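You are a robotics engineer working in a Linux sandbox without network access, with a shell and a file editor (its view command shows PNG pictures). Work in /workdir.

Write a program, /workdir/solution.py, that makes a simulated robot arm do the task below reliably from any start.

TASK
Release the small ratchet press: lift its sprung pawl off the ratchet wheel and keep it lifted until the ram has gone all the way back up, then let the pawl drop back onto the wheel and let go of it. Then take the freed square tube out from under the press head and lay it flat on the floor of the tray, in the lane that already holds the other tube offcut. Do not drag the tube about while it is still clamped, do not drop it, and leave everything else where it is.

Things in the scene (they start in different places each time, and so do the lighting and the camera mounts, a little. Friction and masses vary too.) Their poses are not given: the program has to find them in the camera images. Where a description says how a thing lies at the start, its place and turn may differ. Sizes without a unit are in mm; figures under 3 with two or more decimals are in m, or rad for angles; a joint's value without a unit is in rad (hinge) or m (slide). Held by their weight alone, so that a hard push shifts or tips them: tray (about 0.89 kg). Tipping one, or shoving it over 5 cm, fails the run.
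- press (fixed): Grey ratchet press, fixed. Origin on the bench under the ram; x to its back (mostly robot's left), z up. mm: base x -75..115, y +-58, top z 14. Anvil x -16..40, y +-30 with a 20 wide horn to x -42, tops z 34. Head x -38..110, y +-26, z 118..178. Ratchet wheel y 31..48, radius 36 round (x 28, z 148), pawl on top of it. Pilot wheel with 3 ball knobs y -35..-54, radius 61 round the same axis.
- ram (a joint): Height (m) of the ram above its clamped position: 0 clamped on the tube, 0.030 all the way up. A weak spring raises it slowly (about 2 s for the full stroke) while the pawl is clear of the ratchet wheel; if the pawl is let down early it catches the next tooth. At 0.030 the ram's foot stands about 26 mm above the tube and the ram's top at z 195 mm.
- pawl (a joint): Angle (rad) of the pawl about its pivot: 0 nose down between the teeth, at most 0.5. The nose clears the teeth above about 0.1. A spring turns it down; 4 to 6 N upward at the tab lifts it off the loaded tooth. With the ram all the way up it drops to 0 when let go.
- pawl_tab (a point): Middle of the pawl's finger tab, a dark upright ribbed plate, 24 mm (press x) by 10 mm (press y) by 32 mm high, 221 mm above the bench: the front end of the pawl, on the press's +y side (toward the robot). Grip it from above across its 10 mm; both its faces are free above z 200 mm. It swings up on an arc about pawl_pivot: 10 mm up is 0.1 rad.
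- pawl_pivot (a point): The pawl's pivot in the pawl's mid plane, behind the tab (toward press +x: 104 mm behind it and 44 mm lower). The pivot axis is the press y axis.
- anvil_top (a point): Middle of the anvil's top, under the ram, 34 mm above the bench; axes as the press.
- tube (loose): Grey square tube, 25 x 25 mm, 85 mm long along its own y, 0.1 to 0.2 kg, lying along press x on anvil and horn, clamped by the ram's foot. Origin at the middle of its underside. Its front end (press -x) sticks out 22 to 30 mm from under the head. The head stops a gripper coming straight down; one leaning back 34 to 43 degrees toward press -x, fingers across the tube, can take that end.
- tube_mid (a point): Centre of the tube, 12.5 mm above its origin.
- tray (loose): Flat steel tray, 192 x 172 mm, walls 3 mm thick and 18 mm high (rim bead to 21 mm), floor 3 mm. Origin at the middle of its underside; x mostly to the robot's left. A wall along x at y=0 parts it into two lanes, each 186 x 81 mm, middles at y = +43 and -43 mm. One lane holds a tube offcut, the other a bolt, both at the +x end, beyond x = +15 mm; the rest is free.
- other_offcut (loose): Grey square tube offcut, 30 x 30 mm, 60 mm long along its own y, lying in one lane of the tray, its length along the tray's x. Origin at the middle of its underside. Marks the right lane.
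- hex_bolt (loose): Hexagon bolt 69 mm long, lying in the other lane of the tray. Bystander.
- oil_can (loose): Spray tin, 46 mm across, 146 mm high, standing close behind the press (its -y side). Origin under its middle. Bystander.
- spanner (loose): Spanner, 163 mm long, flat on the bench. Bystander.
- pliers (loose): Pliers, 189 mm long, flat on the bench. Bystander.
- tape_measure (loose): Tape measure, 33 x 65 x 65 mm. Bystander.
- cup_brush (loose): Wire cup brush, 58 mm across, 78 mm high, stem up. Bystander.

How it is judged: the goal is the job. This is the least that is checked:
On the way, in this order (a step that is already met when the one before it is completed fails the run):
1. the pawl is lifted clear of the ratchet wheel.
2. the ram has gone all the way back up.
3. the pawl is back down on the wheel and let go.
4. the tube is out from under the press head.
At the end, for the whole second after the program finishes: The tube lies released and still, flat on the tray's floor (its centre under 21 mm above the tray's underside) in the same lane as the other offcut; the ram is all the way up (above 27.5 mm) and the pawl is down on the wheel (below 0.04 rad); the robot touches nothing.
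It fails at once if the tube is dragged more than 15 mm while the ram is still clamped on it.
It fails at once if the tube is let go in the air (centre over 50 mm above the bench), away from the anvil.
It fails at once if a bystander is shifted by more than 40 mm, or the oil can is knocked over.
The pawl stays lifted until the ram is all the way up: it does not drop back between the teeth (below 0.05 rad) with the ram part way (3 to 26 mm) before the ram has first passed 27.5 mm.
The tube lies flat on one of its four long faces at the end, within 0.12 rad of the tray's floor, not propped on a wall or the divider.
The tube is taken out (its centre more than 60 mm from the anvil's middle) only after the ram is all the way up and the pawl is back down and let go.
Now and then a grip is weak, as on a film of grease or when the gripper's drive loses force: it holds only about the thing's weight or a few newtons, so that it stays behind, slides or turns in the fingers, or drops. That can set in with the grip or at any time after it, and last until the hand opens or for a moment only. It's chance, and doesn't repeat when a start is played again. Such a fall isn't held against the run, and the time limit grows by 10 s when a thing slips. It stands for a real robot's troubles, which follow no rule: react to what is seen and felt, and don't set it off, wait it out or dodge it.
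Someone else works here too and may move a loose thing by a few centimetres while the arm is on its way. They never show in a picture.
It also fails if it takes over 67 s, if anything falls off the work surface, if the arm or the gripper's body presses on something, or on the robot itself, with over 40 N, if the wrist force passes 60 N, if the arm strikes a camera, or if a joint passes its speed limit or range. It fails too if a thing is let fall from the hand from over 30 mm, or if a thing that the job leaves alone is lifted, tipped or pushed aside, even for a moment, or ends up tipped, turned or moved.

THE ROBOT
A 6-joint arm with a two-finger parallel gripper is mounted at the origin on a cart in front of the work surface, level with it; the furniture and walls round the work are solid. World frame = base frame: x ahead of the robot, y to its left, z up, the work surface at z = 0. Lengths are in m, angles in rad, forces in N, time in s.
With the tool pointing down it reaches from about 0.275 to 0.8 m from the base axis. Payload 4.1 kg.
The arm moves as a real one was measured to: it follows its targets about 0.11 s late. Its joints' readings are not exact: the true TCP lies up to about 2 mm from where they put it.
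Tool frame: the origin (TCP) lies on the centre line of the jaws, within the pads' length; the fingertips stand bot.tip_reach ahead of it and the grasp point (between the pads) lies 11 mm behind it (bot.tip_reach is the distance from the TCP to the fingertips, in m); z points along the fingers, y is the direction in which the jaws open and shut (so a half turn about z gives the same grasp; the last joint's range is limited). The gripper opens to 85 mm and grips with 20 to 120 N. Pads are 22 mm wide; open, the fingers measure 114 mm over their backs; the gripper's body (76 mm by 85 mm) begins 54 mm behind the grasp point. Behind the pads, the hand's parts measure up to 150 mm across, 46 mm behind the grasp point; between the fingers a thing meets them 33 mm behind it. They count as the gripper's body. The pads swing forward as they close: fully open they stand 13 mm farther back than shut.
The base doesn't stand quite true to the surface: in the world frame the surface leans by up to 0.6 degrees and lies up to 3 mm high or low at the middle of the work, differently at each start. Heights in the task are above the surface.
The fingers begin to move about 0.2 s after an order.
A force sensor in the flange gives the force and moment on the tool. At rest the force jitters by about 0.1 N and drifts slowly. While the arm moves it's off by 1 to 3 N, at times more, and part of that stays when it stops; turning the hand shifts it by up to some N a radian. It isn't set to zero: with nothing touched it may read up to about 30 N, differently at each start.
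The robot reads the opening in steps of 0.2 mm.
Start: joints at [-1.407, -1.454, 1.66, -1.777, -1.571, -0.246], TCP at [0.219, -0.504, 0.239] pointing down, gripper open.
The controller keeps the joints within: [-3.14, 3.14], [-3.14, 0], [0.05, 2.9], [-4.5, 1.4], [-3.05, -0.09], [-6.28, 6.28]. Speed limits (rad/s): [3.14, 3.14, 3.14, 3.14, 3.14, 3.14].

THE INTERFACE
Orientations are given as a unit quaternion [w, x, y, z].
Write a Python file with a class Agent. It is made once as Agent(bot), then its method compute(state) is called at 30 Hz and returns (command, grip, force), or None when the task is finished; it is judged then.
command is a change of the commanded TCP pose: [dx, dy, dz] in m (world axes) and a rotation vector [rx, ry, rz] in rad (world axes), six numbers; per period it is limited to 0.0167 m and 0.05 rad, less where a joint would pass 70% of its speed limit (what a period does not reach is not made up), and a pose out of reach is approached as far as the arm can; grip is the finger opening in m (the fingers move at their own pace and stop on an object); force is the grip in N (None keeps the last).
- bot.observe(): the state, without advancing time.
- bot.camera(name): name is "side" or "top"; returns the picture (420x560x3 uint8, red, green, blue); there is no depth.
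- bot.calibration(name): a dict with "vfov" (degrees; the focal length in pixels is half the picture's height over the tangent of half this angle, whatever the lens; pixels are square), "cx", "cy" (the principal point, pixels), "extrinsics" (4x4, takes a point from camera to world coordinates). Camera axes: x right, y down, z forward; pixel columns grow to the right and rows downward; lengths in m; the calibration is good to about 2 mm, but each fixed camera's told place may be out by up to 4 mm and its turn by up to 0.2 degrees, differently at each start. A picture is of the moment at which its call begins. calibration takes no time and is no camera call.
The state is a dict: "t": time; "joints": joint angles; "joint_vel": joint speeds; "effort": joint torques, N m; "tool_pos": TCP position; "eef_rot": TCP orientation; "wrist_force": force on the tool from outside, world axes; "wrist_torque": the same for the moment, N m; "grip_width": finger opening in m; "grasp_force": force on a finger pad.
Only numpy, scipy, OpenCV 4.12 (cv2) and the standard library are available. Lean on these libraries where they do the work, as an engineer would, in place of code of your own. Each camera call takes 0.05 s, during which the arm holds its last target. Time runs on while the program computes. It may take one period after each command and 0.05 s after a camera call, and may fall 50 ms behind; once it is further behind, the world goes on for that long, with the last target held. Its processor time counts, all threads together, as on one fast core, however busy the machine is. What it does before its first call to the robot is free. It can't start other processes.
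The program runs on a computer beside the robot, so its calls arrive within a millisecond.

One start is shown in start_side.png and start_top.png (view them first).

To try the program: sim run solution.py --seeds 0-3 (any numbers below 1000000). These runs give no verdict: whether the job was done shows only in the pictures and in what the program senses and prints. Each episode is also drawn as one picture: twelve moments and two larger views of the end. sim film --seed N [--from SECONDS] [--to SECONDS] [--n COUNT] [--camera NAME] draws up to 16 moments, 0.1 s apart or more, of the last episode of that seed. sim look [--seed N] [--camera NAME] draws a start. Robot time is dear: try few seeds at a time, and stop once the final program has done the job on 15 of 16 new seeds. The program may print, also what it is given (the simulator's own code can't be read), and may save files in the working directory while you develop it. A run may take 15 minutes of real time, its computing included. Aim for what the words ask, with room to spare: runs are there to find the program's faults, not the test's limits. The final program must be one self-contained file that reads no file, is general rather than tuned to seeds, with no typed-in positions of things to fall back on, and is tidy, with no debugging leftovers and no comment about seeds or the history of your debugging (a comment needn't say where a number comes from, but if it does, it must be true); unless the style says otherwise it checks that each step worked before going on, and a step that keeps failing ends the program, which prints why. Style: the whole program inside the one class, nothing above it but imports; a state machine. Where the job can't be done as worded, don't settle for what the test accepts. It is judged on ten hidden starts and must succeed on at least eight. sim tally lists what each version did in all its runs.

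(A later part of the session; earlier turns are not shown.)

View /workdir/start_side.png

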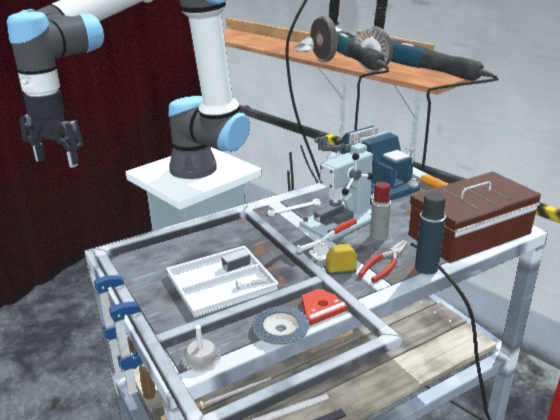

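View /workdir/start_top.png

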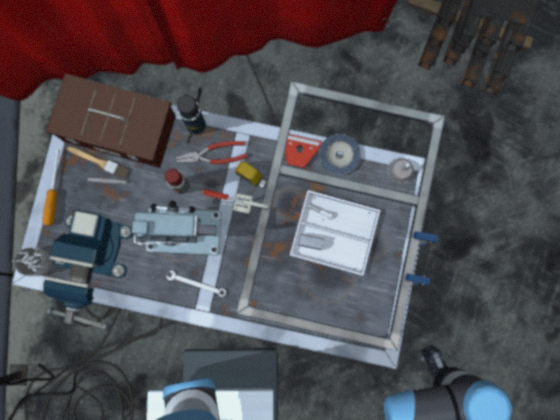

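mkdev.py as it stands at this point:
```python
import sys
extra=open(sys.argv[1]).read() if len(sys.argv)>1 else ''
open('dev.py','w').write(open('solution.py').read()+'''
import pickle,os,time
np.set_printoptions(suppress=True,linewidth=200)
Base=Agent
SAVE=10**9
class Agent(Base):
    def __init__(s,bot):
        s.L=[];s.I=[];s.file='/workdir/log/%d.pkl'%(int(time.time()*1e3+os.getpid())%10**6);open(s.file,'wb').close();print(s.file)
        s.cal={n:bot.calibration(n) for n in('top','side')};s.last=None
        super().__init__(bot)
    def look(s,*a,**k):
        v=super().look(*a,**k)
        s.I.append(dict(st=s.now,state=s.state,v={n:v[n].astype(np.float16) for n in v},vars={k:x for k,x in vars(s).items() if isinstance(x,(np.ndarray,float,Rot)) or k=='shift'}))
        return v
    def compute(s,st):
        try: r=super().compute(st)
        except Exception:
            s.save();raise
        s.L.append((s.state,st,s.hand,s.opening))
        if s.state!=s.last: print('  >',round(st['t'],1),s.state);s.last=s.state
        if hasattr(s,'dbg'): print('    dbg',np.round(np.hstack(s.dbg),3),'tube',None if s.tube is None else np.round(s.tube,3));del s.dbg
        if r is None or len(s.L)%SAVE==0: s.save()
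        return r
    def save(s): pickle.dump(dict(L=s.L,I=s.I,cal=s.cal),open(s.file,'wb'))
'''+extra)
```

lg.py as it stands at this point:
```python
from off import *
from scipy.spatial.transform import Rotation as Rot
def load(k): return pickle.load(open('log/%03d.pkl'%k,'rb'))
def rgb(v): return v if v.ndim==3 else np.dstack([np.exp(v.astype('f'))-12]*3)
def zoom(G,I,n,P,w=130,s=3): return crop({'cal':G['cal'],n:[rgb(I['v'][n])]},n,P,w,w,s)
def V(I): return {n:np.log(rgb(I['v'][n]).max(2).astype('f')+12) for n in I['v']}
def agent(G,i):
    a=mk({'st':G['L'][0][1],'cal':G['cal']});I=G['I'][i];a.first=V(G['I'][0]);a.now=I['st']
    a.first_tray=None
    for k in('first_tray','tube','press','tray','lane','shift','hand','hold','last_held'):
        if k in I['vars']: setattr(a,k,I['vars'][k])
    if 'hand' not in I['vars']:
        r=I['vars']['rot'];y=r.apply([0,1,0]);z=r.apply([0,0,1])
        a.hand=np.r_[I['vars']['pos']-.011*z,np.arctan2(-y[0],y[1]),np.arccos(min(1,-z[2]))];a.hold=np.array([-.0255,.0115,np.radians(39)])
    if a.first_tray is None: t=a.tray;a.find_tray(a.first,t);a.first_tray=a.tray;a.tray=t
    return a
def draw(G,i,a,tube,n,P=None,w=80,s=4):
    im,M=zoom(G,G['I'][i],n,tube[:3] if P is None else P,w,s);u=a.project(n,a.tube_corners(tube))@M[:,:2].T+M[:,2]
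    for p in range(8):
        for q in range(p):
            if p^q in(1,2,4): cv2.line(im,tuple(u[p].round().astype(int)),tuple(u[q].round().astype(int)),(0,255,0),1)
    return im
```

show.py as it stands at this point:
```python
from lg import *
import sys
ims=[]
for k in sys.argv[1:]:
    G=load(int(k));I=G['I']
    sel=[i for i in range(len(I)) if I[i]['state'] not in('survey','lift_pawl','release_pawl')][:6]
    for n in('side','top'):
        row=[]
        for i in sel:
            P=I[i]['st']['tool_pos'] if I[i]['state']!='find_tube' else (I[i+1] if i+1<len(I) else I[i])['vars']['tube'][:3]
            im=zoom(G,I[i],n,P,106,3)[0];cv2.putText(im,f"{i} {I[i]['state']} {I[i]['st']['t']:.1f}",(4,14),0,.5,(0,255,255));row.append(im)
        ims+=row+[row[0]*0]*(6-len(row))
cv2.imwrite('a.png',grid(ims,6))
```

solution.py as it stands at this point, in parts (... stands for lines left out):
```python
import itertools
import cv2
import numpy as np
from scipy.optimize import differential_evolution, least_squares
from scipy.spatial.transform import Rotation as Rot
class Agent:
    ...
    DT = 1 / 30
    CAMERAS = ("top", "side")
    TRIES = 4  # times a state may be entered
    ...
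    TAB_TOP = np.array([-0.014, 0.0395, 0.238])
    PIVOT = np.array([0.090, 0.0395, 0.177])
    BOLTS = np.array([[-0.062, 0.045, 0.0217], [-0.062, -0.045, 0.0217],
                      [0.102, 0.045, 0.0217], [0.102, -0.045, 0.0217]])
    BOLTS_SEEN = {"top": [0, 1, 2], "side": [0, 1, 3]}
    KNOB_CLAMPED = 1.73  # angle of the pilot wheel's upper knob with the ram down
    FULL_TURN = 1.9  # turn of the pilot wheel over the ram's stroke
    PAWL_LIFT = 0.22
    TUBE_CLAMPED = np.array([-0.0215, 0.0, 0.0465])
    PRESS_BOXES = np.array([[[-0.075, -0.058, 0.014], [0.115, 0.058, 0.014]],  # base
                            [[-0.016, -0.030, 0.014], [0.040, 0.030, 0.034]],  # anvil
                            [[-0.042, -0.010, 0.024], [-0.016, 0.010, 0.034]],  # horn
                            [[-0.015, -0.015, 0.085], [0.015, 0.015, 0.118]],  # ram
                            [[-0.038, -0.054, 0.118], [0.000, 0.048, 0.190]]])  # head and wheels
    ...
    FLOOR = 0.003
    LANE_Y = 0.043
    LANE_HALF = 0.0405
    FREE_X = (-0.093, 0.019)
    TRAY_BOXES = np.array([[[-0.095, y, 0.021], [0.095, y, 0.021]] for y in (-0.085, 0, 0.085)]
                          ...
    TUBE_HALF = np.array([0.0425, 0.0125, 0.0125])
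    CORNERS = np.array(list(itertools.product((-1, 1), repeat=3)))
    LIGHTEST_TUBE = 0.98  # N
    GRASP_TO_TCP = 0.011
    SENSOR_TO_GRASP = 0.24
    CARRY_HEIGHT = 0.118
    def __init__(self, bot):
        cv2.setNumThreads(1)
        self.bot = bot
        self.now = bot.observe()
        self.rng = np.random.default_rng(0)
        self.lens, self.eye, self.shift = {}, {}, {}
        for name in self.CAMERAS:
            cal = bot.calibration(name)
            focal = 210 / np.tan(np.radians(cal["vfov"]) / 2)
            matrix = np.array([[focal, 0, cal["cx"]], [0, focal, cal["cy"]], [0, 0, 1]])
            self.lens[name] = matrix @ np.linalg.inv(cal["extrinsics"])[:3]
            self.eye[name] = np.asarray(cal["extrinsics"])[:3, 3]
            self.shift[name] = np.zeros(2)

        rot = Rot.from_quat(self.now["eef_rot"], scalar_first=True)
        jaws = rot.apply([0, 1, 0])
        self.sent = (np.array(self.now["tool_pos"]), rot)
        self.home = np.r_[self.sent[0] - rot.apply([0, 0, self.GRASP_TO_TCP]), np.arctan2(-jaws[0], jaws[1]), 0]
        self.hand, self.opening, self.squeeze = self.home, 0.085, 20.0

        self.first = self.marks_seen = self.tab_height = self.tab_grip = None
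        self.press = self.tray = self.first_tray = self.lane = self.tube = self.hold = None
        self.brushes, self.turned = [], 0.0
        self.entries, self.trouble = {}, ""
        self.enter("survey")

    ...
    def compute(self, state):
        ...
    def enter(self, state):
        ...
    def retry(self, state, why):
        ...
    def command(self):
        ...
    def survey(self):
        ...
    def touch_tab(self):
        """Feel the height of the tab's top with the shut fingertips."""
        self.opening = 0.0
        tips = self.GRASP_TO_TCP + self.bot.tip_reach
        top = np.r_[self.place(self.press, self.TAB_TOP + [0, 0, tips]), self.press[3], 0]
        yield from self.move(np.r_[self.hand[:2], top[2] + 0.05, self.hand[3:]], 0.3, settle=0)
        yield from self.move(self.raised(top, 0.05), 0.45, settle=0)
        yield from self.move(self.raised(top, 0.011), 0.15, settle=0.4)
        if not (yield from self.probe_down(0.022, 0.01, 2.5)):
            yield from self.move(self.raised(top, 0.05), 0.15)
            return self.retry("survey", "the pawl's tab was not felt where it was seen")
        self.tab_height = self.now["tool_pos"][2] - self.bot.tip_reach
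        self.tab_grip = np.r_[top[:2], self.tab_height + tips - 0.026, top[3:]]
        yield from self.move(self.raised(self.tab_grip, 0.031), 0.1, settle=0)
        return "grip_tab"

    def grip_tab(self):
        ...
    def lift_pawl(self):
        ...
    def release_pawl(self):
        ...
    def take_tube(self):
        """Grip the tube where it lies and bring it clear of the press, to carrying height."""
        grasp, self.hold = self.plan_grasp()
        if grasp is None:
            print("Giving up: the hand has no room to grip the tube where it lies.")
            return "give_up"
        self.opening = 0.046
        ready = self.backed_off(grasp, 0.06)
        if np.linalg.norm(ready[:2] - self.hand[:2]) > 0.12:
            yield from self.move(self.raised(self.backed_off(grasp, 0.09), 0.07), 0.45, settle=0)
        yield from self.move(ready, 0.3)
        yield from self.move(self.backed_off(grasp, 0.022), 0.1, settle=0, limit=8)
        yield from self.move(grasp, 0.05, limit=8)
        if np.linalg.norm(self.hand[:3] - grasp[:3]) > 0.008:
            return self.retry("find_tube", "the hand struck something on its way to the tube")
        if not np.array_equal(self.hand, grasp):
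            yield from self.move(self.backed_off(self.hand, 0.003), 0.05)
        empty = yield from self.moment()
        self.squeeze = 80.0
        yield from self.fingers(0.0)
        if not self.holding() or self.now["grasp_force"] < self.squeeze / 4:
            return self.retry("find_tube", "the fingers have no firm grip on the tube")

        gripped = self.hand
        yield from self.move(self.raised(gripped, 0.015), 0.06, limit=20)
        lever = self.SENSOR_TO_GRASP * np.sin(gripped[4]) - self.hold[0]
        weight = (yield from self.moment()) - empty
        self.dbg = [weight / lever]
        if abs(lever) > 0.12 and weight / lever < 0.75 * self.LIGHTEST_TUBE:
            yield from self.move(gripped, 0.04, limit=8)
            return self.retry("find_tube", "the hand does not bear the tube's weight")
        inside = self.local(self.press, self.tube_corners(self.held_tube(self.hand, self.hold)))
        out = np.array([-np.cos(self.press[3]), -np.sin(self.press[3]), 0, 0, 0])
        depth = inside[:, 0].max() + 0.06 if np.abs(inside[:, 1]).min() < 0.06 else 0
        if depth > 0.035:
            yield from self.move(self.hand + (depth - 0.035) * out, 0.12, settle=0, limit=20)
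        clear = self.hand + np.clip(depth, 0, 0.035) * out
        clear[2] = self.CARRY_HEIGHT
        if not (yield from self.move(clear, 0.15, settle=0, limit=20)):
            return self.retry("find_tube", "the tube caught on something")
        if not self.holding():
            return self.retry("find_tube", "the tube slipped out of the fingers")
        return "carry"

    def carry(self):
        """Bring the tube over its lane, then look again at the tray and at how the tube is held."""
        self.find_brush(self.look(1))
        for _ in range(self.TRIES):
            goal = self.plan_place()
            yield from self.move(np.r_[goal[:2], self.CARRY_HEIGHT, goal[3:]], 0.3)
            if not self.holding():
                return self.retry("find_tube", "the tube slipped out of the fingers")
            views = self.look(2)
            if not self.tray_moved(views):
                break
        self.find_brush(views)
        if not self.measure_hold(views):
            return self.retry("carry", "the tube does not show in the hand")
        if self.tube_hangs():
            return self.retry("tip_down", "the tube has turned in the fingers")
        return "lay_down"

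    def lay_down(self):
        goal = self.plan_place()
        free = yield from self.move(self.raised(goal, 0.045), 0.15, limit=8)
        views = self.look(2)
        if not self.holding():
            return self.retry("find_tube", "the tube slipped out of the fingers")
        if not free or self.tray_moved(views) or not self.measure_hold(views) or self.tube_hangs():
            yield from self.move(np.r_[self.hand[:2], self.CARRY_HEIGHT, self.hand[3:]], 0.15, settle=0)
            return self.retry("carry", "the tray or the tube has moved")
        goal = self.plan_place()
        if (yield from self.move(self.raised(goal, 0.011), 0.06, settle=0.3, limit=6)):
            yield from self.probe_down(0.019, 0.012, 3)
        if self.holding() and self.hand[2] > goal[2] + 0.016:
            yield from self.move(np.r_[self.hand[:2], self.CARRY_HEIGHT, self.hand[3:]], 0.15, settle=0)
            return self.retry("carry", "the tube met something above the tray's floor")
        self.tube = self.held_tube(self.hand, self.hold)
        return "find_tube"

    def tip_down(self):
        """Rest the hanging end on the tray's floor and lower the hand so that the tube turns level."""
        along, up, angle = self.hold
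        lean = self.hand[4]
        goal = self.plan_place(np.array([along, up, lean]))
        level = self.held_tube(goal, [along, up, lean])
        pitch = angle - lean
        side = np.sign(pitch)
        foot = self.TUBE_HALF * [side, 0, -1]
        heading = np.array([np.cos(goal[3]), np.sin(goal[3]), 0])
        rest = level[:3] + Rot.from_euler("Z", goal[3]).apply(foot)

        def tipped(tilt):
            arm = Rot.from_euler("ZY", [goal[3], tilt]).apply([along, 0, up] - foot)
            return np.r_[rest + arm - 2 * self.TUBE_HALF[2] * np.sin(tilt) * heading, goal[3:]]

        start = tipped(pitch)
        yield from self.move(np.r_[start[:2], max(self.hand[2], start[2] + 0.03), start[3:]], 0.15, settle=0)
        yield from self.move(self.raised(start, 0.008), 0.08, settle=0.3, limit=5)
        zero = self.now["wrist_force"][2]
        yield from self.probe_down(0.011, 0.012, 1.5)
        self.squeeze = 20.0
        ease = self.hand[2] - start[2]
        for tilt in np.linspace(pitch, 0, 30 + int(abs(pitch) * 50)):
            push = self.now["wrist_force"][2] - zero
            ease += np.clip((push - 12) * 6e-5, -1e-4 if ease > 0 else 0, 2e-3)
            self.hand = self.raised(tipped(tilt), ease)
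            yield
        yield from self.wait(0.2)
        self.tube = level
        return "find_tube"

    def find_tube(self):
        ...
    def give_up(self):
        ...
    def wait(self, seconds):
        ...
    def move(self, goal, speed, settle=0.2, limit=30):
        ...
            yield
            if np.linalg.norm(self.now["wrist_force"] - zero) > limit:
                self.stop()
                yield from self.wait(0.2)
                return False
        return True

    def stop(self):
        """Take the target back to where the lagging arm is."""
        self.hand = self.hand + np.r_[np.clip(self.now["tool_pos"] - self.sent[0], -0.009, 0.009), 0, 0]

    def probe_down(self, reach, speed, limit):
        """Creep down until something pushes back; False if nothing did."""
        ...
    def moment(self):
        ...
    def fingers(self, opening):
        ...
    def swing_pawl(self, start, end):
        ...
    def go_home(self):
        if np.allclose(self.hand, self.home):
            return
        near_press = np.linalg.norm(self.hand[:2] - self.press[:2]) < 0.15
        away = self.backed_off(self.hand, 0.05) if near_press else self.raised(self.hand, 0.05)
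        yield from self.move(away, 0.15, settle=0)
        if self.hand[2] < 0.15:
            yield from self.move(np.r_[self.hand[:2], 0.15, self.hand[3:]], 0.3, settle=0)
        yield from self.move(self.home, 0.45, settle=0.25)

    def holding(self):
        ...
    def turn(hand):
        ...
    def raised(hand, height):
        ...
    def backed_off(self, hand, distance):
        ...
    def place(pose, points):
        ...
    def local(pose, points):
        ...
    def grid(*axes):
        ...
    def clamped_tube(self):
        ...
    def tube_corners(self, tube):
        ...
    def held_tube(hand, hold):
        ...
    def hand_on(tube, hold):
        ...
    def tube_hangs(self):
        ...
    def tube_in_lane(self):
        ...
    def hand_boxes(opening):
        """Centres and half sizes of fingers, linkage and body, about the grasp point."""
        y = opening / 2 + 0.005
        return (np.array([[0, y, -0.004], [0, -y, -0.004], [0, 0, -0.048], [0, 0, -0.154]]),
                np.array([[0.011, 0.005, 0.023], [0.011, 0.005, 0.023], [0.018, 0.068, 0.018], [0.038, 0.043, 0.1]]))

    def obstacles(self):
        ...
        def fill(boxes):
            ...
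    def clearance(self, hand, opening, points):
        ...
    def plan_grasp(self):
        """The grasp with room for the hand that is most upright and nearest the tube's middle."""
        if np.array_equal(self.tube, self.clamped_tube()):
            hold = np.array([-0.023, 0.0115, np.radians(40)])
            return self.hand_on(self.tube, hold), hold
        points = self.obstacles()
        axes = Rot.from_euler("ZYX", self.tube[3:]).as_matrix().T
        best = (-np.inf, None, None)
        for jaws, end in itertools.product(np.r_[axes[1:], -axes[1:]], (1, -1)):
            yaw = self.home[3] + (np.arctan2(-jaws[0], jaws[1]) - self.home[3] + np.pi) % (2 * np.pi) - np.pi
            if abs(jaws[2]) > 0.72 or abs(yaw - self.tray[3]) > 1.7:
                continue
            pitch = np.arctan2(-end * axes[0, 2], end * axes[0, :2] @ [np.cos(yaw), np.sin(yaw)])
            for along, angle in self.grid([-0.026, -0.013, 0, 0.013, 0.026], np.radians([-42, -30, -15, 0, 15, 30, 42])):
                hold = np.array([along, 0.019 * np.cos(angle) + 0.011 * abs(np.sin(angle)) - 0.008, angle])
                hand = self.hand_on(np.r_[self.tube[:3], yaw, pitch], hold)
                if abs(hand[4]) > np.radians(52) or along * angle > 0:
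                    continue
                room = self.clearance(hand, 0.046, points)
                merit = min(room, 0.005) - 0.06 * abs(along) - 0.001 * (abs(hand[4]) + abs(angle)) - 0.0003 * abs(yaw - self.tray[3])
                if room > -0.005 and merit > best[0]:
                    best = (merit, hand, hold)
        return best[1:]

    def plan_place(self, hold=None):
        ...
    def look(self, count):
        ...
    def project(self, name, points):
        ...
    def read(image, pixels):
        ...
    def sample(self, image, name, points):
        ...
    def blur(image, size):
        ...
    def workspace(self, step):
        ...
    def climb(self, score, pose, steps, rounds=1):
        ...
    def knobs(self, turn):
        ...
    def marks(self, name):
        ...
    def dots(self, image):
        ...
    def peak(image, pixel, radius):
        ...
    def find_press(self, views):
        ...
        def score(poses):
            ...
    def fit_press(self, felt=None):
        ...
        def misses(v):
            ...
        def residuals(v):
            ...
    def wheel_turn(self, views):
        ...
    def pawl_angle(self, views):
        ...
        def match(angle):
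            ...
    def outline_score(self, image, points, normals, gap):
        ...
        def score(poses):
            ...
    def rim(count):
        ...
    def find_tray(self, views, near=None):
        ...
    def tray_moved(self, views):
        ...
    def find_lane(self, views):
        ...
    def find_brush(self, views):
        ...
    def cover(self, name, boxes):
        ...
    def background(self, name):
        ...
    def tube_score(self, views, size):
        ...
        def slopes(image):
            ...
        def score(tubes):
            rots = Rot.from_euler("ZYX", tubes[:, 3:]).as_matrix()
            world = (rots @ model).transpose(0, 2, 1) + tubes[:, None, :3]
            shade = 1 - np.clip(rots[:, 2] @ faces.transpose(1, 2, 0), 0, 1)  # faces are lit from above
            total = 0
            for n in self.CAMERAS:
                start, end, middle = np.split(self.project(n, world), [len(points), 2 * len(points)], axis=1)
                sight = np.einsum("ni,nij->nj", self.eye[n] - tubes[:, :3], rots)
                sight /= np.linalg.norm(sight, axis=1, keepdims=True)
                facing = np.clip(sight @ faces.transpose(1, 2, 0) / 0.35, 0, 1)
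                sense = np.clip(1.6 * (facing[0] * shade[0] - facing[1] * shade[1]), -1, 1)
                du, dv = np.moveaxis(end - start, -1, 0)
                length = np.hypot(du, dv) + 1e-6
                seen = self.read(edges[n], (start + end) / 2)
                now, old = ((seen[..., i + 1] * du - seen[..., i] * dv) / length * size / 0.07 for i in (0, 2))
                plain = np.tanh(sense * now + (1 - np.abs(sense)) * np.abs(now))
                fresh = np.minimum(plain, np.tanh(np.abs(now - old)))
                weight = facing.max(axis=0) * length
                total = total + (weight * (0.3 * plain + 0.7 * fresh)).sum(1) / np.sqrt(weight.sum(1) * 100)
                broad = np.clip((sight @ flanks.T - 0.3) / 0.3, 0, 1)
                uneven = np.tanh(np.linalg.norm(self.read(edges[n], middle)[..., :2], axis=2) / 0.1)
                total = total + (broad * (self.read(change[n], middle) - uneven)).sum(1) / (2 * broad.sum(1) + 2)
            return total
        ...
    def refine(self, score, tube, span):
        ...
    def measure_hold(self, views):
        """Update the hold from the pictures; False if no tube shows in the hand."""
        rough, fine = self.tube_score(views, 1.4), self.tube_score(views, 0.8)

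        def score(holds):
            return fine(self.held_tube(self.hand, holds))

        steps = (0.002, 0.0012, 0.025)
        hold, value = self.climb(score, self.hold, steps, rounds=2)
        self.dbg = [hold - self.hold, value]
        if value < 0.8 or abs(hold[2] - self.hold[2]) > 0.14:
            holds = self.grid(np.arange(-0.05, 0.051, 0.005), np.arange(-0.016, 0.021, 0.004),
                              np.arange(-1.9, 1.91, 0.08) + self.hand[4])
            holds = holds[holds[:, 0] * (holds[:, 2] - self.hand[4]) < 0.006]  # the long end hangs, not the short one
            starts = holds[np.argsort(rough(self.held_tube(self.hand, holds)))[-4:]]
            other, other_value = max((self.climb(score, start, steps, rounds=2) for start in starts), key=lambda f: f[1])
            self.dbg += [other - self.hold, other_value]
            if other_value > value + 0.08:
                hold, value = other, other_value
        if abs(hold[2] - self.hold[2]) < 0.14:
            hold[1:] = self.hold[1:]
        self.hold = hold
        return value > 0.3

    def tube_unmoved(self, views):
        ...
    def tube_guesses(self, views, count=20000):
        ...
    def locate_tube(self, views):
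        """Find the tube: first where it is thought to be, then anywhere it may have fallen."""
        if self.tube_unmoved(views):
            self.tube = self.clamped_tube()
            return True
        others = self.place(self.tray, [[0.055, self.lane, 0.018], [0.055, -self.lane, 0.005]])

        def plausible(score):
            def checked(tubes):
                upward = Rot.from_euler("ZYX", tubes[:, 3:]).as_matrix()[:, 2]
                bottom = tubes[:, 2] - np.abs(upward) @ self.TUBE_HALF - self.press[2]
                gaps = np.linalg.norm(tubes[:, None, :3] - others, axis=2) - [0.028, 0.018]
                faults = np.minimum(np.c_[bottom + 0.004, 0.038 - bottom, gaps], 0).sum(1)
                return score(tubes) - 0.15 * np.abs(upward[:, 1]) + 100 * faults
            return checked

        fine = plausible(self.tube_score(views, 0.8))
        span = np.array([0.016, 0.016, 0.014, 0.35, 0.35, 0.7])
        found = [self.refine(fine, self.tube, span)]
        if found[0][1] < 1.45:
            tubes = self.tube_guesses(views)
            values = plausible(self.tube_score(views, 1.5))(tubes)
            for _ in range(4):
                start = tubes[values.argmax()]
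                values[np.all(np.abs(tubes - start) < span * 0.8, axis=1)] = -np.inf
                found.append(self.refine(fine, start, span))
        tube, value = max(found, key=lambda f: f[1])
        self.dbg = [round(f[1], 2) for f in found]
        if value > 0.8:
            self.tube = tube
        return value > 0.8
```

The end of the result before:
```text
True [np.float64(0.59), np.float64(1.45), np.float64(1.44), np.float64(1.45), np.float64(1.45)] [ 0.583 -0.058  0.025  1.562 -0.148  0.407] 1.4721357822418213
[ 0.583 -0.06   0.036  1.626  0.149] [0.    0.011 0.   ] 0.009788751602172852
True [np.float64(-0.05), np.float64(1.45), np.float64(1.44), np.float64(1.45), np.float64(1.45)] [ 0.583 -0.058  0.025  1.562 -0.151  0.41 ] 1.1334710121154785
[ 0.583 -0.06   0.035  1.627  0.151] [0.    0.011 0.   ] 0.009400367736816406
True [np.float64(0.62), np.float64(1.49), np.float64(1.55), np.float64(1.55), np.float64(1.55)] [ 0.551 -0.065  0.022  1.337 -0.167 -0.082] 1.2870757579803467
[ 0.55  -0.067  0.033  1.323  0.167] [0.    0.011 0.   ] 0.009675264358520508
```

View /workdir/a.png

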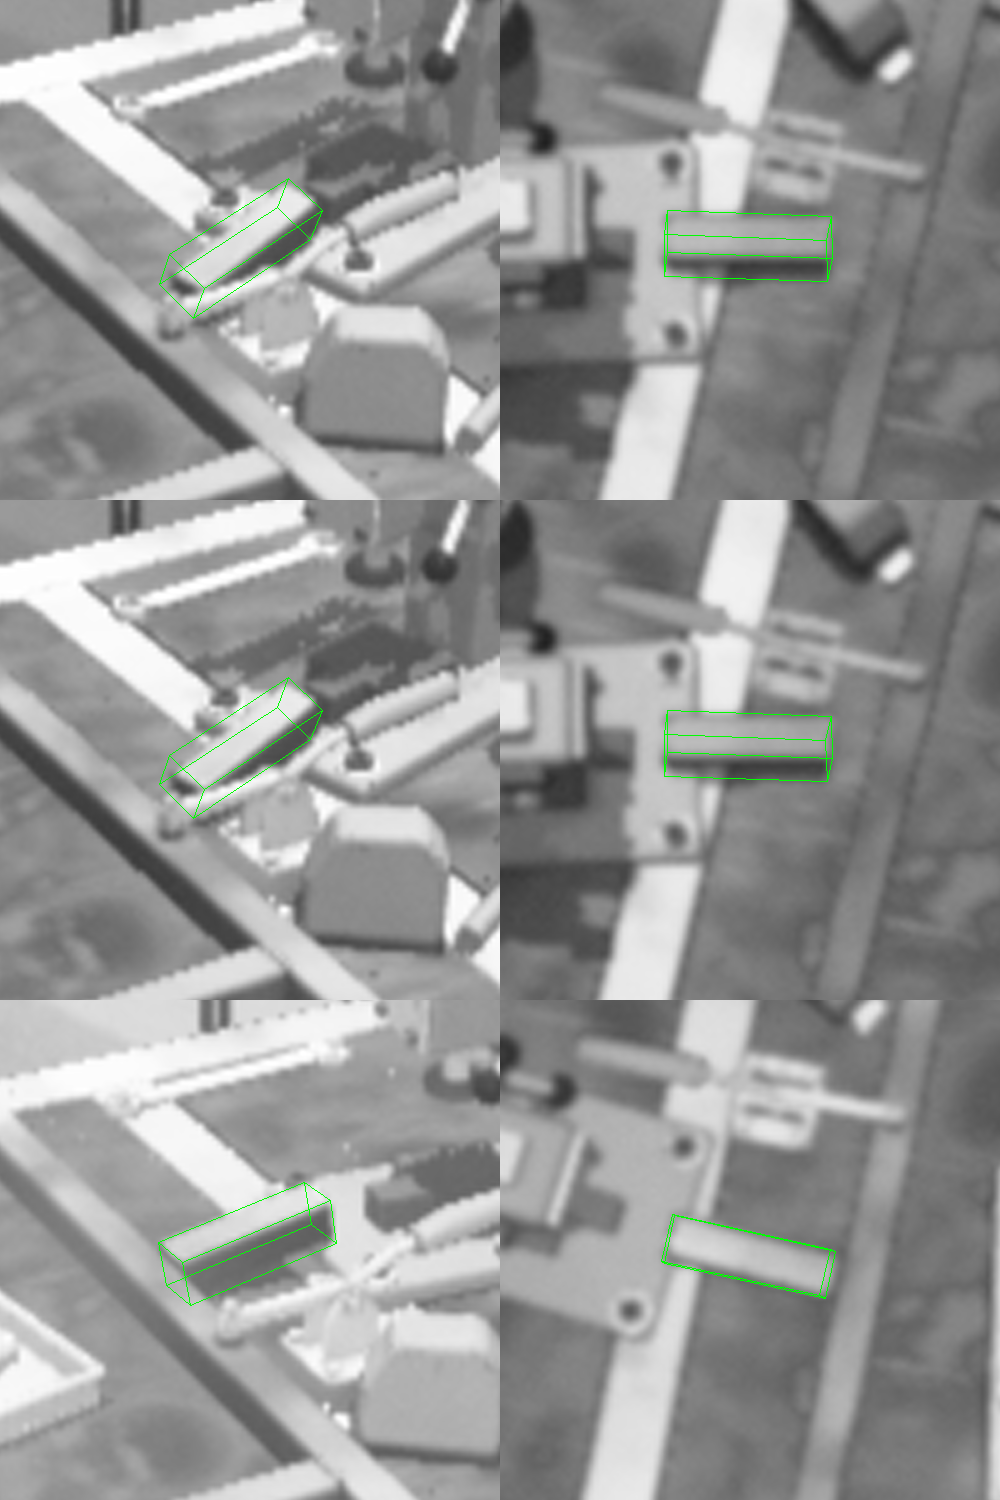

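```bash
cd /workdir; python3 - <<'E'
s=open('solution.py').read()
def rep(a,b):
    global s
    assert a in s,a
    s=s.replace(a,b)
rep("0.15 * np.abs(upward[:, 1])","0.4 * np.abs(upward[:, 1])")
rep('''        best = (-np.inf, None, None)
        for jaws, end in itertools.product(np.r_[axes[1:], -axes[1:]], (1, -1)):''','''        sides = axes[1:] if abs(axes[0, 2]) > 0.9 else np.cross([0, 0, 1], axes[:1])
        best = (-np.inf, None, None)
        for jaws, end in itertools.product(np.r_[sides, -sides], (1, -1)):''')
rep("if abs(jaws[2]) > 0.72 or abs(yaw","if abs(yaw")
rep('''                if abs(hand[4]) > np.radians(52) or along * angle > 0:
''','''                tried = any(np.all(np.abs(hand - other) < [0.018, 0.018, 0.018, 0.4, 0.35]) for other in self.blocked)
                if tried or abs(hand[4]) > np.radians(52) or along * angle > 0:
''')
rep('''            return self.retry("find_tube", "the hand struck''','''            self.blocked.append(grasp)
            return self.retry("find_tube", "the hand struck''')
rep("self.brushes, self.turned = [], 0.0","self.brushes, self.blocked, self.turned = [], [], 0.0")
rep('''        self.hold = hold
        return value > 0.3''','''        if value > 0.3:
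            self.hold = hold
        return value > 0.3''')
open('solution.py','w').write(s)
E
cat > inj.txt <<'E'
SAVE=150
Logged=Agent
class Agent(Logged):
    t0=None;done=False;w=.0248;z=0
    def compute(s,st):
        r=super().compute(st)
        if r is None or s.done: return r
        if s.t0 is None and s.holding() and TRIG(s,st): s.t0=st['t'];print('INJECT',round(s.t0,2),st['tool_pos'])
        if s.t0 is not None:
            s.z=s.z+1 if st['grasp_force']==0 else 0
            if s.opening>0 or st['t']-s.t0>DUR or s.z>6: s.done=True;print('END',st['t']);return r
            if FORCE==0: return r[0],.028,r[2]
            if st['t']-s.t0>.3: s.w+=np.clip((st['grasp_force']-FORCE)*2e-6,0,2e-5)
            return r[0],s.w,r[2]
        return r
E
(cat inj.txt; echo "TRIG=lambda s,st:s.state=='take_tube' and st['grasp_force']>60;DUR=99;FORCE=6") > i1.txt
(cat inj.txt; echo "TRIG=lambda s,st:s.state=='carry' and st['tool_pos'][1]<-.12;DUR=99;FORCE=0") > i2.txt
python3 mkdev.py i1.txt; sim run dev.py --seeds 11-12 | grep -v 'tab\|pawl';python3 mkdev.py i2.txt; sim run dev.py --seeds 13-14| grep -v 'tab\|pawl'
```

```text
seed 11: ran (43.67 s, 2.23 s of it while the program computed)
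  peaks (forces smoothed over 0.04 s; joint_speed as a share of its limit): {'wrist_N': 10.26, 'joint_speed': 0.42}
  printed:
    /workdir/log/38693.pkl
      > 16.4 take_tube
    INJECT 19.72 [0.56472854 0.01534267 0.04554293]
        dbg [1.514] tube [0.565 0.031 0.042 1.536 0.    0.   ]
    END 21.2833
    21.9 s, take_tube: the tube slipped out of the fingers.
      > 21.9 find_tube
    25.2 s, find_tube: the tube does not lie flat in the offcut's lane.
      > 25.2 take_tube
        dbg [0.46 1.5  1.49 1.49 1.48] tube [ 0.562 -0.071  0.008  1.636  0.022 -0.045]
        dbg [2.115] tube [ 0.562 -0.071  0.008  1.636  0.022 -0.045]
      > 33.2 carry
      > 35.4 lay_down
        dbg [ 0.002 -0.001 -0.105  0.301 -0.002  0.012  0.15   0.327] tube [ 0.562 -0.071  0.008  1.636  0.022 -0.045]
        dbg [ 0.001 -0.001 -0.075  0.446  0.001 -0.001 -0.075  0.446] tube [ 0.562 -0.071  0.008  1.636  0.022 -0.045]
      > 39.1 find_tube
    Done: the tube lies in the offcut's lane.
      > 42.0 None
        dbg [1.77] tube [ 0.427 -0.4    0.014  1.565 -0.001  0.204]
seed 12: ran (31.7 s, 0.57 s of it while the program computed)
  peaks (forces smoothed over 0.04 s; joint_speed as a share of its limit): {'wrist_N': 10.15, 'joint_speed': 0.5}
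  printed:
    /workdir/log/38174.pkl
      > 15.9 take_tube
    INJECT 19.18 [0.51777694 0.03486337 0.04857699]
        dbg [1.505] tube [0.523 0.05  0.045 1.252 0.    0.   ]
      > 21.4 carry
      > 23.4 lay_down
        dbg [-0.007  0.001  0.01   1.189] tube [0.523 0.05  0.045 1.252 0.    0.   ]
        dbg [0.003 0.    0.    1.003] tube [0.523 0.05  0.045 1.252 0.    0.   ]
      > 26.6 find_tube
    END 26.575
    Done: the tube lies in the offcut's lane.
      > 30.0 None
        dbg [1.71] tube [ 0.487 -0.347  0.018  1.133  0.029  0.178]
seed 11 drawn, picture: /workdir/pics/film_40_11.png
seed 12 drawn, picture: /workdir/pics/film_40_12.png
2 run
seed 13: ran (46.35 s, 2.12 s of it while the program computed)
  peaks (forces smoothed over 0.04 s; joint_speed as a share of its limit): {'wrist_N': 10.73, 'joint_speed': 0.6}
  printed:
    /workdir/log/212408.pkl
      > 16.2 take_tube
        dbg [1.68] tube [0.578 0.042 0.047 1.184 0.    0.   ]
      > 21.6 carry
    INJECT 22.35 [ 0.53625534 -0.12196169  0.10948034]
    END 22.7833
    23.6 s, carry: the tube slipped out of the fingers.
      > 23.6 find_tube
    26.6 s, find_tube: the tube does not lie flat in the offcut's lane.
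      > 26.6 take_tube
        dbg [0.45 1.7  1.7  1.68 1.68] tube [ 0.546 -0.216  0.032  2.84   0.393  0.062]
        dbg [2.159] tube [ 0.546 -0.216  0.032  2.84   0.393  0.062]
      > 35.7 carry
      > 38.0 lay_down
        dbg [0.001 0.    0.02  0.78  0.001 0.    0.015 0.78 ] tube [ 0.546 -0.216  0.032  2.84   0.393  0.062]
        dbg [ 0.     0.002 -0.01   0.838] tube [ 0.546 -0.216  0.032  2.84   0.393  0.062]
      > 41.4 find_tube
    Done: the tube lies in the offcut's lane.
      > 44.6 None
        dbg [2.12] tube [ 0.532 -0.343  0.016  1.044  0.01  -0.077]
seed 14: ran (51.9 s, 2.33 s of it while the program computed)
  peaks (forces smoothed over 0.04 s; joint_speed as a share of its limit): {'wrist_N': 10.1, 'joint_speed': 0.53}
  printed:
    /workdir/log/212507.pkl
      > 15.7 take_tube
        dbg [1.319] tube [0.576 0.025 0.045 1.664 0.    0.   ]
      > 21.2 carry
    INJECT 21.89 [ 0.55318348 -0.12628972  0.10947186]
    END 22.325
    23.2 s, carry: the tube slipped out of the fingers.
      > 23.2 find_tube
    25.9 s, find_tube: the tube does not lie flat in the offcut's lane.
      > 25.9 take_tube
        dbg [0.51 0.94 0.94 0.94 0.8 ] tube [ 0.506 -0.172  0.012  1.213  0.046  0.272]
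        dbg [0.506] tube [ 0.506 -0.172  0.012  1.213  0.046  0.272]
      > 33.5 carry
    34.9 s, carry: the tube does not show in the hand.
        dbg [ 0.002 -0.005  0.105 -0.031 -0.045  0.014  0.35   0.255] tube [ 0.506 -0.172  0.012  1.213  0.046  0.272]
    35.6 s, carry: the tube has turned in the fingers.
      > 35.6 tip_down
        dbg [ 0.001 -0.005  0.105 -0.021 -0.045  0.013  0.335  0.311] tube [ 0.506 -0.172  0.012  1.213  0.046  0.272]
      > 40.4 find_tube
    43.2 s, find_tube: the tube does not lie flat in the offcut's lane.
      > 43.2 take_tube
        dbg [1.77] tube [ 0.426 -0.355  0.022  1.44   0.195  0.014]
        dbg [1.26] tube [ 0.426 -0.355  0.022  1.44   0.195  0.014]
      > 49.2 carry
    49.8 s, carry: the tube does not show in the hand.
    Giving up after 4 tries at carry: the tube does not show in the hand.
      > 49.8 give_up
        dbg [ 0.002 -0.005  0.105  0.189 -0.054  0.012  0.32   0.278] tube [ 0.426 -0.355  0.022  1.44   0.195  0.014]
      > 50.6 None
seed 13 drawn, picture: /workdir/pics/film_42_13.png
seed 14 drawn, picture: /workdir/pics/film_42_14.png
2 run
```

```bash
cd /workdir; cat > show.py <<'E'
from lg import *
import sys
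ims=[]
for k in sys.argv[1:]:
    G=load(int(k));I=G['I']
    sel=[i for i in range(len(I)) if I[i]['state'] not in('survey','lift_pawl','release_pawl') and not(I[i]['state']=='carry' and I[i-1]['state']!='carry')][:6]
    for n in('side','top'):
        row=[]
        for i in sel:
            a=agent(G,i);nx=I[min(i+1,len(I)-1)]['vars']
            if I[i]['state']=='find_tube': a.tray_moved(V(I[i]));a.locate_tube(V(I[i]));T=a.tube
            else: a.opening=0;a.measure_hold(V(I[i]));T=a.held_tube(a.hand,a.hold)
            im=draw(G,i,a,T,n,w=80,s=4);cv2.putText(im,f"{i} {I[i]['state']} {I[i]['st']['t']:.1f}",(4,14),0,.5,(0,255,255));row.append(im)
        ims+=row+[row[0]*0]*(6-len(row))
cv2.imwrite('a.png',grid(ims,6))
E
python3 show.py 38693 212408 212507
```

View /workdir/a.png

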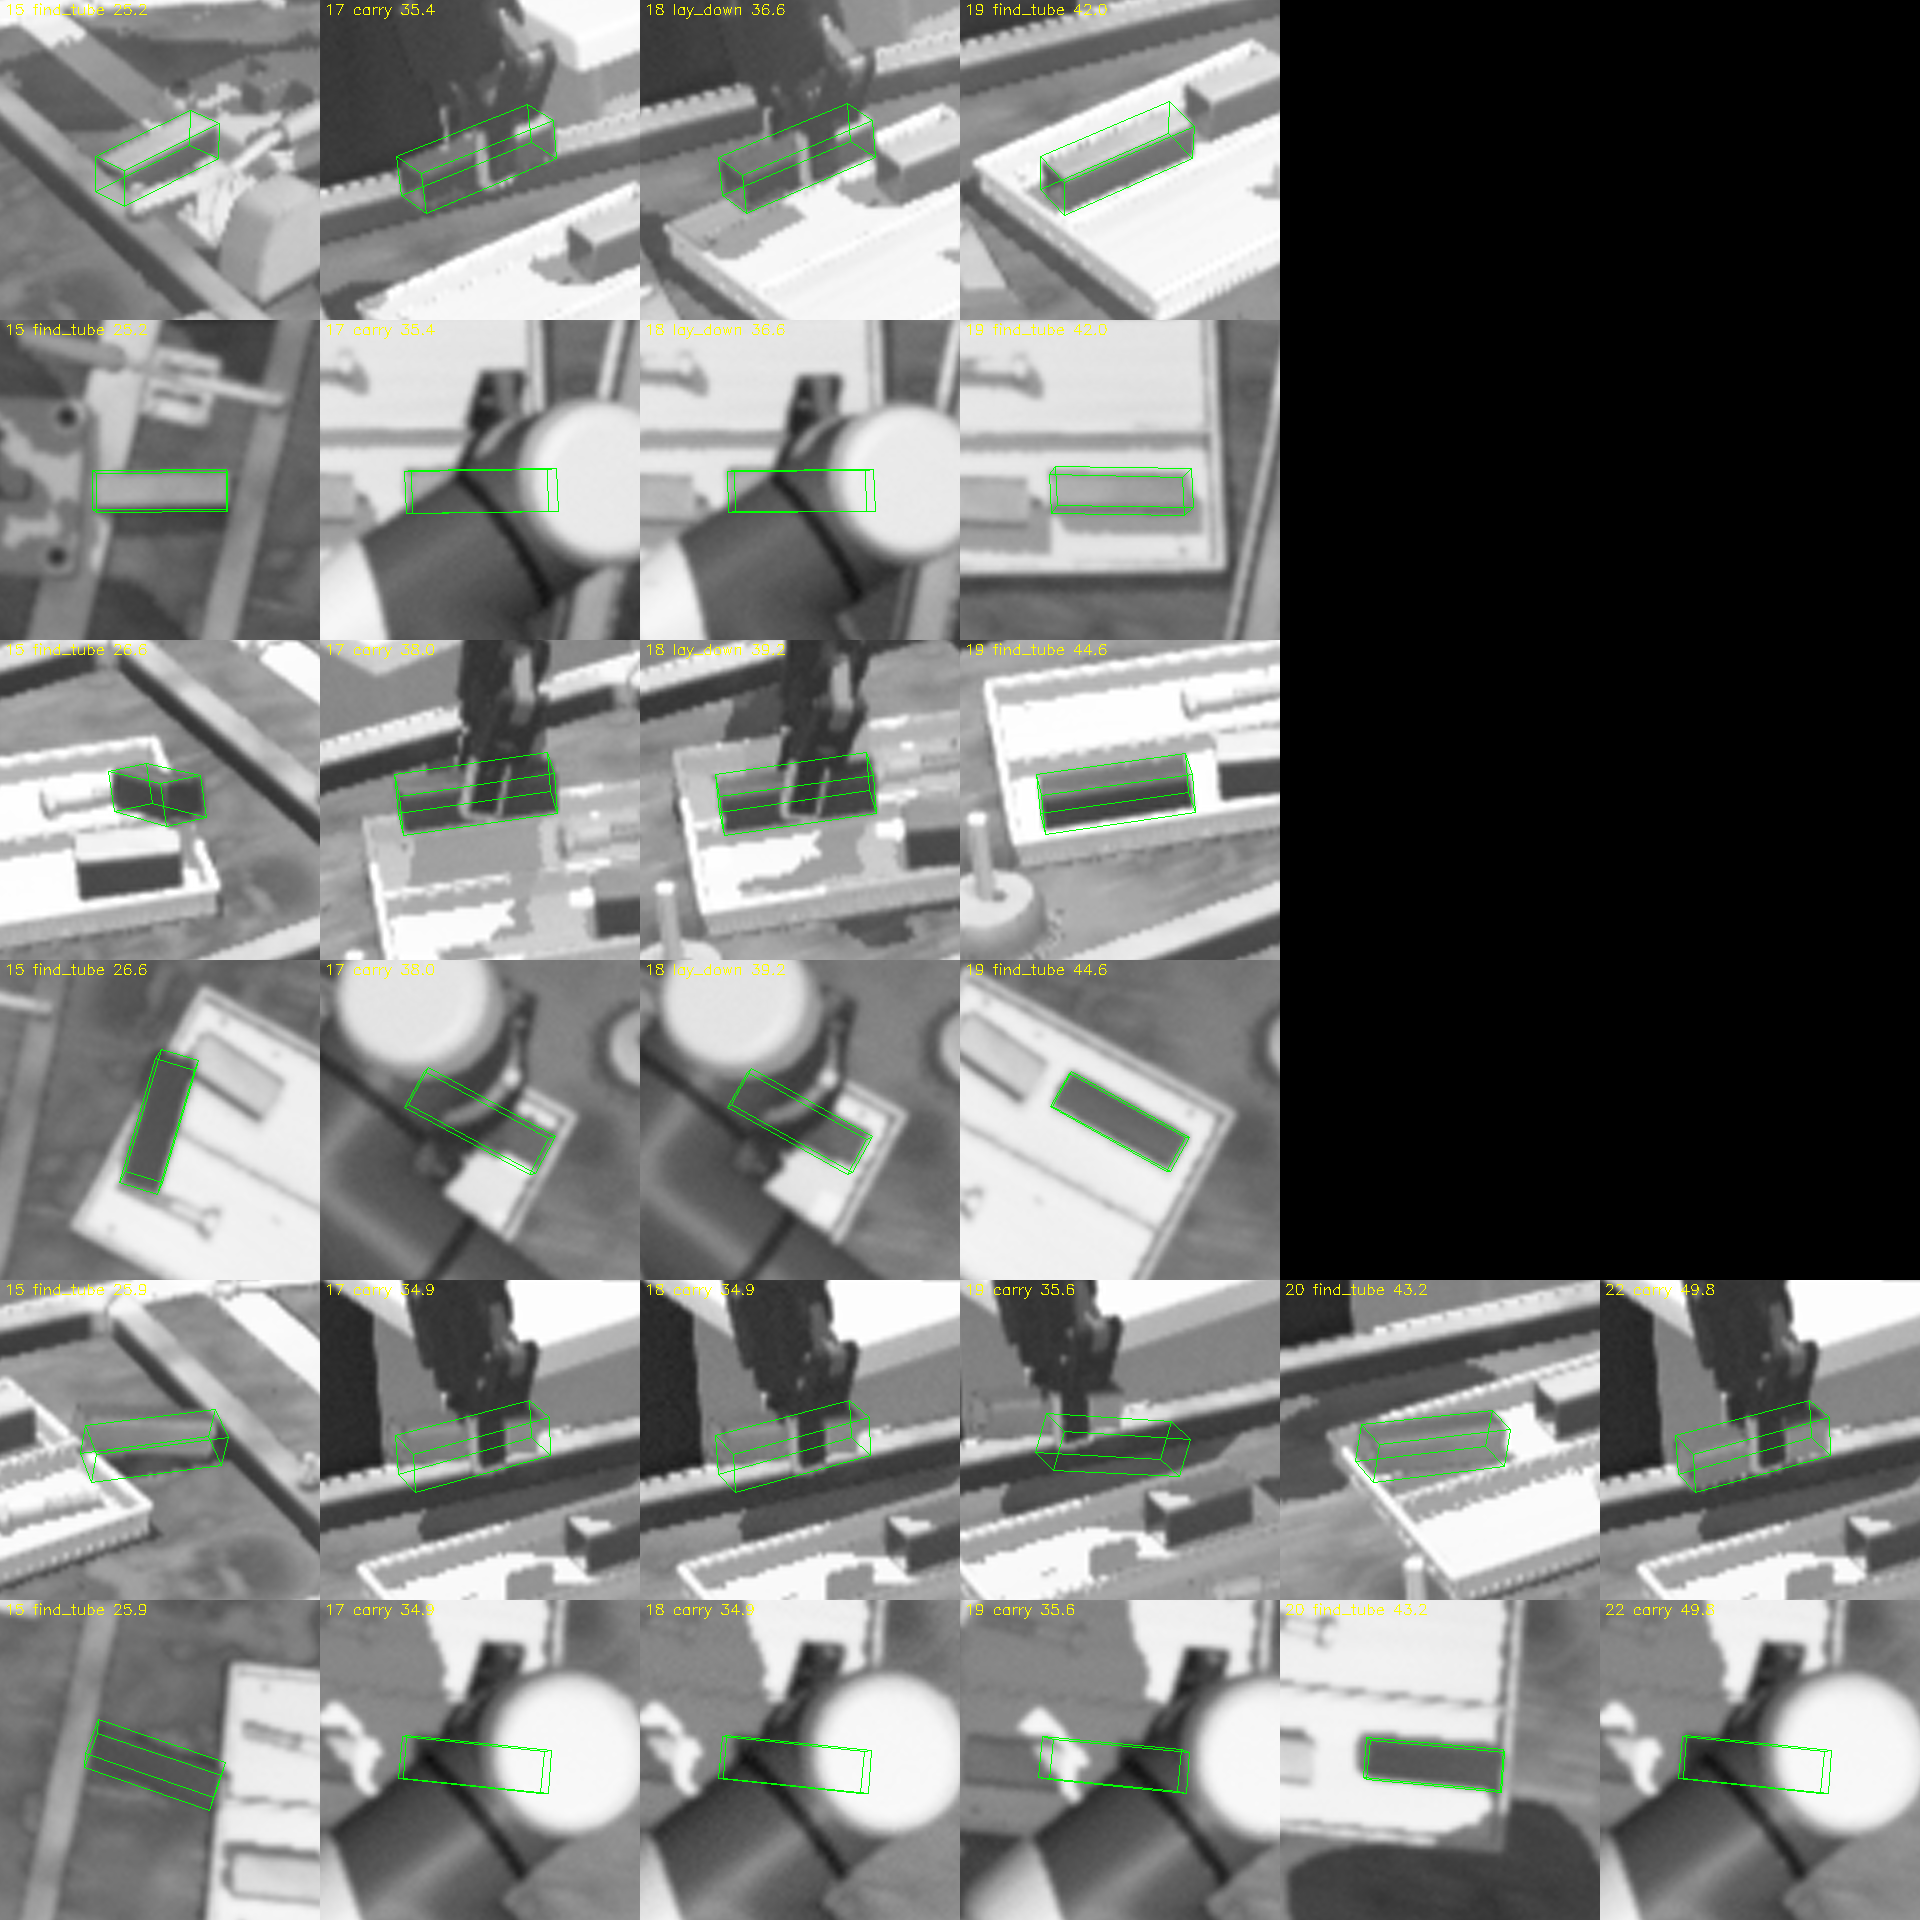

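```bash
cd /workdir; python3 - <<'E'
s=open('solution.py').read()
def rep(a,b):
    global s
    assert a in s,a
    s=s.replace(a,b)
def between(a,b,new):
    global s
    i=s.index(a);j=s.index(b,i) if b else len(s);s=s[:i]+new+s[j:]
between("        if not self.measure_hold(views):\n            return self.retry(\"carry\"","    def tip_down",'''        self.measure_hold(views)
        if self.tube_hangs():
            return self.retry("tip_down", "the tube has turned in the fingers")
        return "lay_down"

    def lay_down(self):
        """Lower the level tube until the tray's floor is felt, with a last look on the way."""
        goal = self.plan_place()
        if (yield from self.move(self.raised(goal, 0.045), 0.15, limit=7)):
            views = self.look(2)
            if not self.holding():
                return self.retry("find_tube", "the tube slipped out of the fingers")
            if self.tray_moved(views):
                yield from self.rise(self.CARRY_HEIGHT)
                return self.retry("carry", "the tray has moved")
            self.measure_hold(views)
            if self.tube_hangs():
                return self.retry("tip_down", "the tube has turned in the fingers")
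            goal = self.plan_place()
            if (yield from self.move(self.raised(goal, 0.012), 0.06, settle=0.3, limit=6)):
                yield from self.probe_down(0.021, 0.012, 3)
        early = self.hand[2] - goal[2]
        if self.holding() and early > 0.014:
            droop = np.arcsin(min(early / (self.TUBE_HALF[0] + abs(self.hold[0])), 1))
            self.hold = self.hold + [0, 0, np.copysign(droop, -self.hold[0])]
            return self.retry("tip_down", "the tube touched down early")
        self.tube = self.held_tube(self.hand, self.hold)
        return "find_tube"

''')
rep('''        yield from self.move(np.r_[start[:2], max(self.hand[2], start[2] + 0.03), start[3:]], 0.15, settle=0)
''','''        yield from self.rise(start[2] + 0.025)
        yield from self.move(np.r_[start[:2], self.hand[2], start[3:]], 0.15, settle=0)
''')
rep('''        if self.hand[2] < 0.15:
            yield from self.move(np.r_[self.hand[:2], 0.15, self.hand[3:]], 0.3, settle=0)
''','''        yield from self.rise(0.15)
''')
rep('''        yield from self.move(np.r_[self.hand[:2], top[2] + 0.05, self.hand[3:]], 0.3, settle=0)
''','''        yield from self.rise(top[2] + 0.05)
''')
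rep('''    def stop(self):''','''    def rise(self, height):
        """Go straight up to a height, if below it."""
        if self.hand[2] < height:
            yield from self.move(np.r_[self.hand[:2], height, self.hand[3:]], 0.2, settle=0)

    def stop(self):''')
rep('''"""Update the hold from the pictures; False if no tube shows in the hand."""''','''"""Update the hold from the pictures, if they show the tube clearly."""''')
rep('''        if value > 0.3:
            self.hold = hold
        return value > 0.3
''','''        if value > 0.5:
            self.hold = hold
''')
rep("plain = np.tanh(sense * now + (1 - np.abs(sense)) * np.abs(now))","plain = np.tanh(np.maximum(sense * now + (1 - np.abs(sense)) * np.abs(now), 0.1 * np.abs(now)))")
rep("[0, 0, -0.154]]","[0, 0, -0.194]]");rep("[0.038, 0.043, 0.1]]","[0.038, 0.043, 0.14]]")
s=s.replace("value > 0.8:\n            self.tube = tube\n        return value > 0.8","value > 0.7:\n            self.tube = tube\n        return value > 0.7")
open('solution.py','w').write(s)
E
cat > i3.txt <<'E'
SAVE=150
Logged=Agent
class Agent(Logged):
    phase=0;w=.0248;n=0
    def compute(s,st):
        if s.phase==0 and s.state=='carry' and st['tool_pos'][1]<-.3: s.phase=1
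        if s.phase==1:
            s.n+=1
            if s.n==20: s.q=st['wrist_torque']
            if s.n>12: s.w+=np.clip((st['grasp_force']-max(1.5,6-s.n/25))*1e-6,-3e-6,1e-5)
            if s.n%8==0: print(s.n,round(s.w*1e3,3),round(st['grasp_force'],2),np.round(st['wrist_torque'],3))
            if s.n>170 or s.n>20 and np.linalg.norm(st['wrist_torque']-s.q)>.04: s.phase=2;s.n=0
            return np.zeros(6),s.w,80
        r=super().compute(st)
        if s.phase==2 and WEAK and r is not None:
            if s.opening>0 or st['grasp_force']==0: s.phase=3
            else: return r[0],s.w,r[2]
        return r
WEAK=False
E
python3 mkdev.py i3.txt; sim run dev.py --seeds 15-16 | grep -v 'tab\|pawl'
```

```text
seed 15: ran (51.63 s, 2.23 s of it while the program computed)
  peaks (forces smoothed over 0.04 s; joint_speed as a share of its limit): {'wrist_N': 30.34, 'joint_speed': 0.56}
  printed:
    /workdir/log/486154.pkl
      > 15.8 take_tube
        dbg [1.384] tube [0.495 0.054 0.045 1.364 0.    0.   ]
      > 21.3 carry
    8 24.8 27.17 [-1.483  0.393 -0.055]
    16 24.84 23.09 [-1.463  0.397 -0.066]
    24 24.92 21.8 [-1.459  0.403 -0.054]
    32 25.0 19.77 [-1.471  0.398 -0.063]
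    40 25.08 17.82 [-1.461  0.4   -0.061]
    48 25.16 15.95 [-1.465  0.395 -0.067]
    56 25.24 14.16 [-1.46   0.389 -0.065]
    64 25.317 12.45 [-1.452  0.393 -0.068]
    72 25.383 10.92 [-1.466  0.396 -0.061]
    80 25.441 9.63 [-1.467  0.398 -0.058]
    25.9 s, carry: the tube has turned in the fingers.
      > 25.9 tip_down
        dbg [ 0.008 -0.     0.005  0.044 -0.015  0.006  1.255  0.773] tube [0.495 0.054 0.045 1.364 0.    0.   ]
      > 31.7 find_tube
    34.7 s, find_tube: the tube does not lie flat in the offcut's lane.
      > 34.7 take_tube
        dbg [-0.3   1.98  1.98  1.98  1.98] tube [ 0.398 -0.402  0.008  1.156 -0.004  0.121]
        dbg [-26.058] tube [ 0.398 -0.402  0.008  1.156 -0.004  0.121]
      > 41.9 carry
      > 42.9 lay_down
        dbg [-0.002  0.003  0.015  0.565 -0.002  0.003  0.015  0.566] tube [ 0.398 -0.402  0.008  1.156 -0.004  0.121]
        dbg [-0.001  0.002 -0.005  0.719 -0.001  0.001 -0.015  0.72 ] tube [ 0.398 -0.402  0.008  1.156 -0.004  0.121]
      > 46.9 find_tube
    Done: the tube lies in the offcut's lane.
      > 49.9 None
        dbg [1.5] tube [ 0.435 -0.306  0.015  1.241  0.006  0.22 ]
seed 16: stopped at 67.00 s: out of time (67.0 s, 2.38 s of it while the program computed)
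  peaks (forces smoothed over 0.04 s; joint_speed as a share of its limit): {'wrist_N': 46.01, 'joint_speed': 0.45}
  printed:
    /workdir/log/486468.pkl
      > 15.7 take_tube
        dbg [1.521] tube [0.563 0.023 0.048 2.046 0.    0.   ]
      > 21.2 carry
    8 24.8 30.1 [-1.082  0.094 -0.186]
    16 24.84 26.21 [-1.064  0.073 -0.203]
    24 24.92 24.91 [-1.065  0.075 -0.207]
    32 25.0 22.84 [-1.06   0.073 -0.212]
    40 25.08 20.84 [-1.055  0.077 -0.214]
    48 25.16 18.92 [-1.054  0.081 -0.204]
    56 25.24 17.07 [-1.068  0.069 -0.197]
    64 25.32 15.28 [-1.061  0.072 -0.198]
    72 25.4 13.58 [-1.057  0.066 -0.206]
    80 25.477 11.98 [-1.068  0.086 -0.199]
    26.2 s, carry: the tube has turned in the fingers.
      > 26.2 tip_down
        dbg [ 0.006 -0.003 -0.06   0.132  0.069 -0.023 -1.835  0.839] tube [0.563 0.023 0.048 2.046 0.    0.   ]
      > 32.5 find_tube
    35.3 s, find_tube: the tube does not lie flat in the offcut's lane.
      > 35.3 take_tube
        dbg [0.37 1.47 1.48 1.48 1.47] tube [ 0.415 -0.286  0.057  2.785  1.627 -0.06 ]
        dbg [1.621] tube [ 0.415 -0.286  0.057  2.785  1.627 -0.06 ]
      > 42.7 carry
      > 48.2 lay_down
        dbg [ 0.008  0.001 -0.065  0.742  0.01   0.001 -0.075  0.789] tube [ 0.415 -0.286  0.057  2.785  1.627 -0.06 ]
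    53.2 s, lay_down: the tube touched down early.
      > 53.2 tip_down
      > 62.4 find_tube
seed 15 drawn, picture: /workdir/pics/film_44_15.png
seed 16 drawn, picture: /workdir/pics/film_44_16.png
2 run
```

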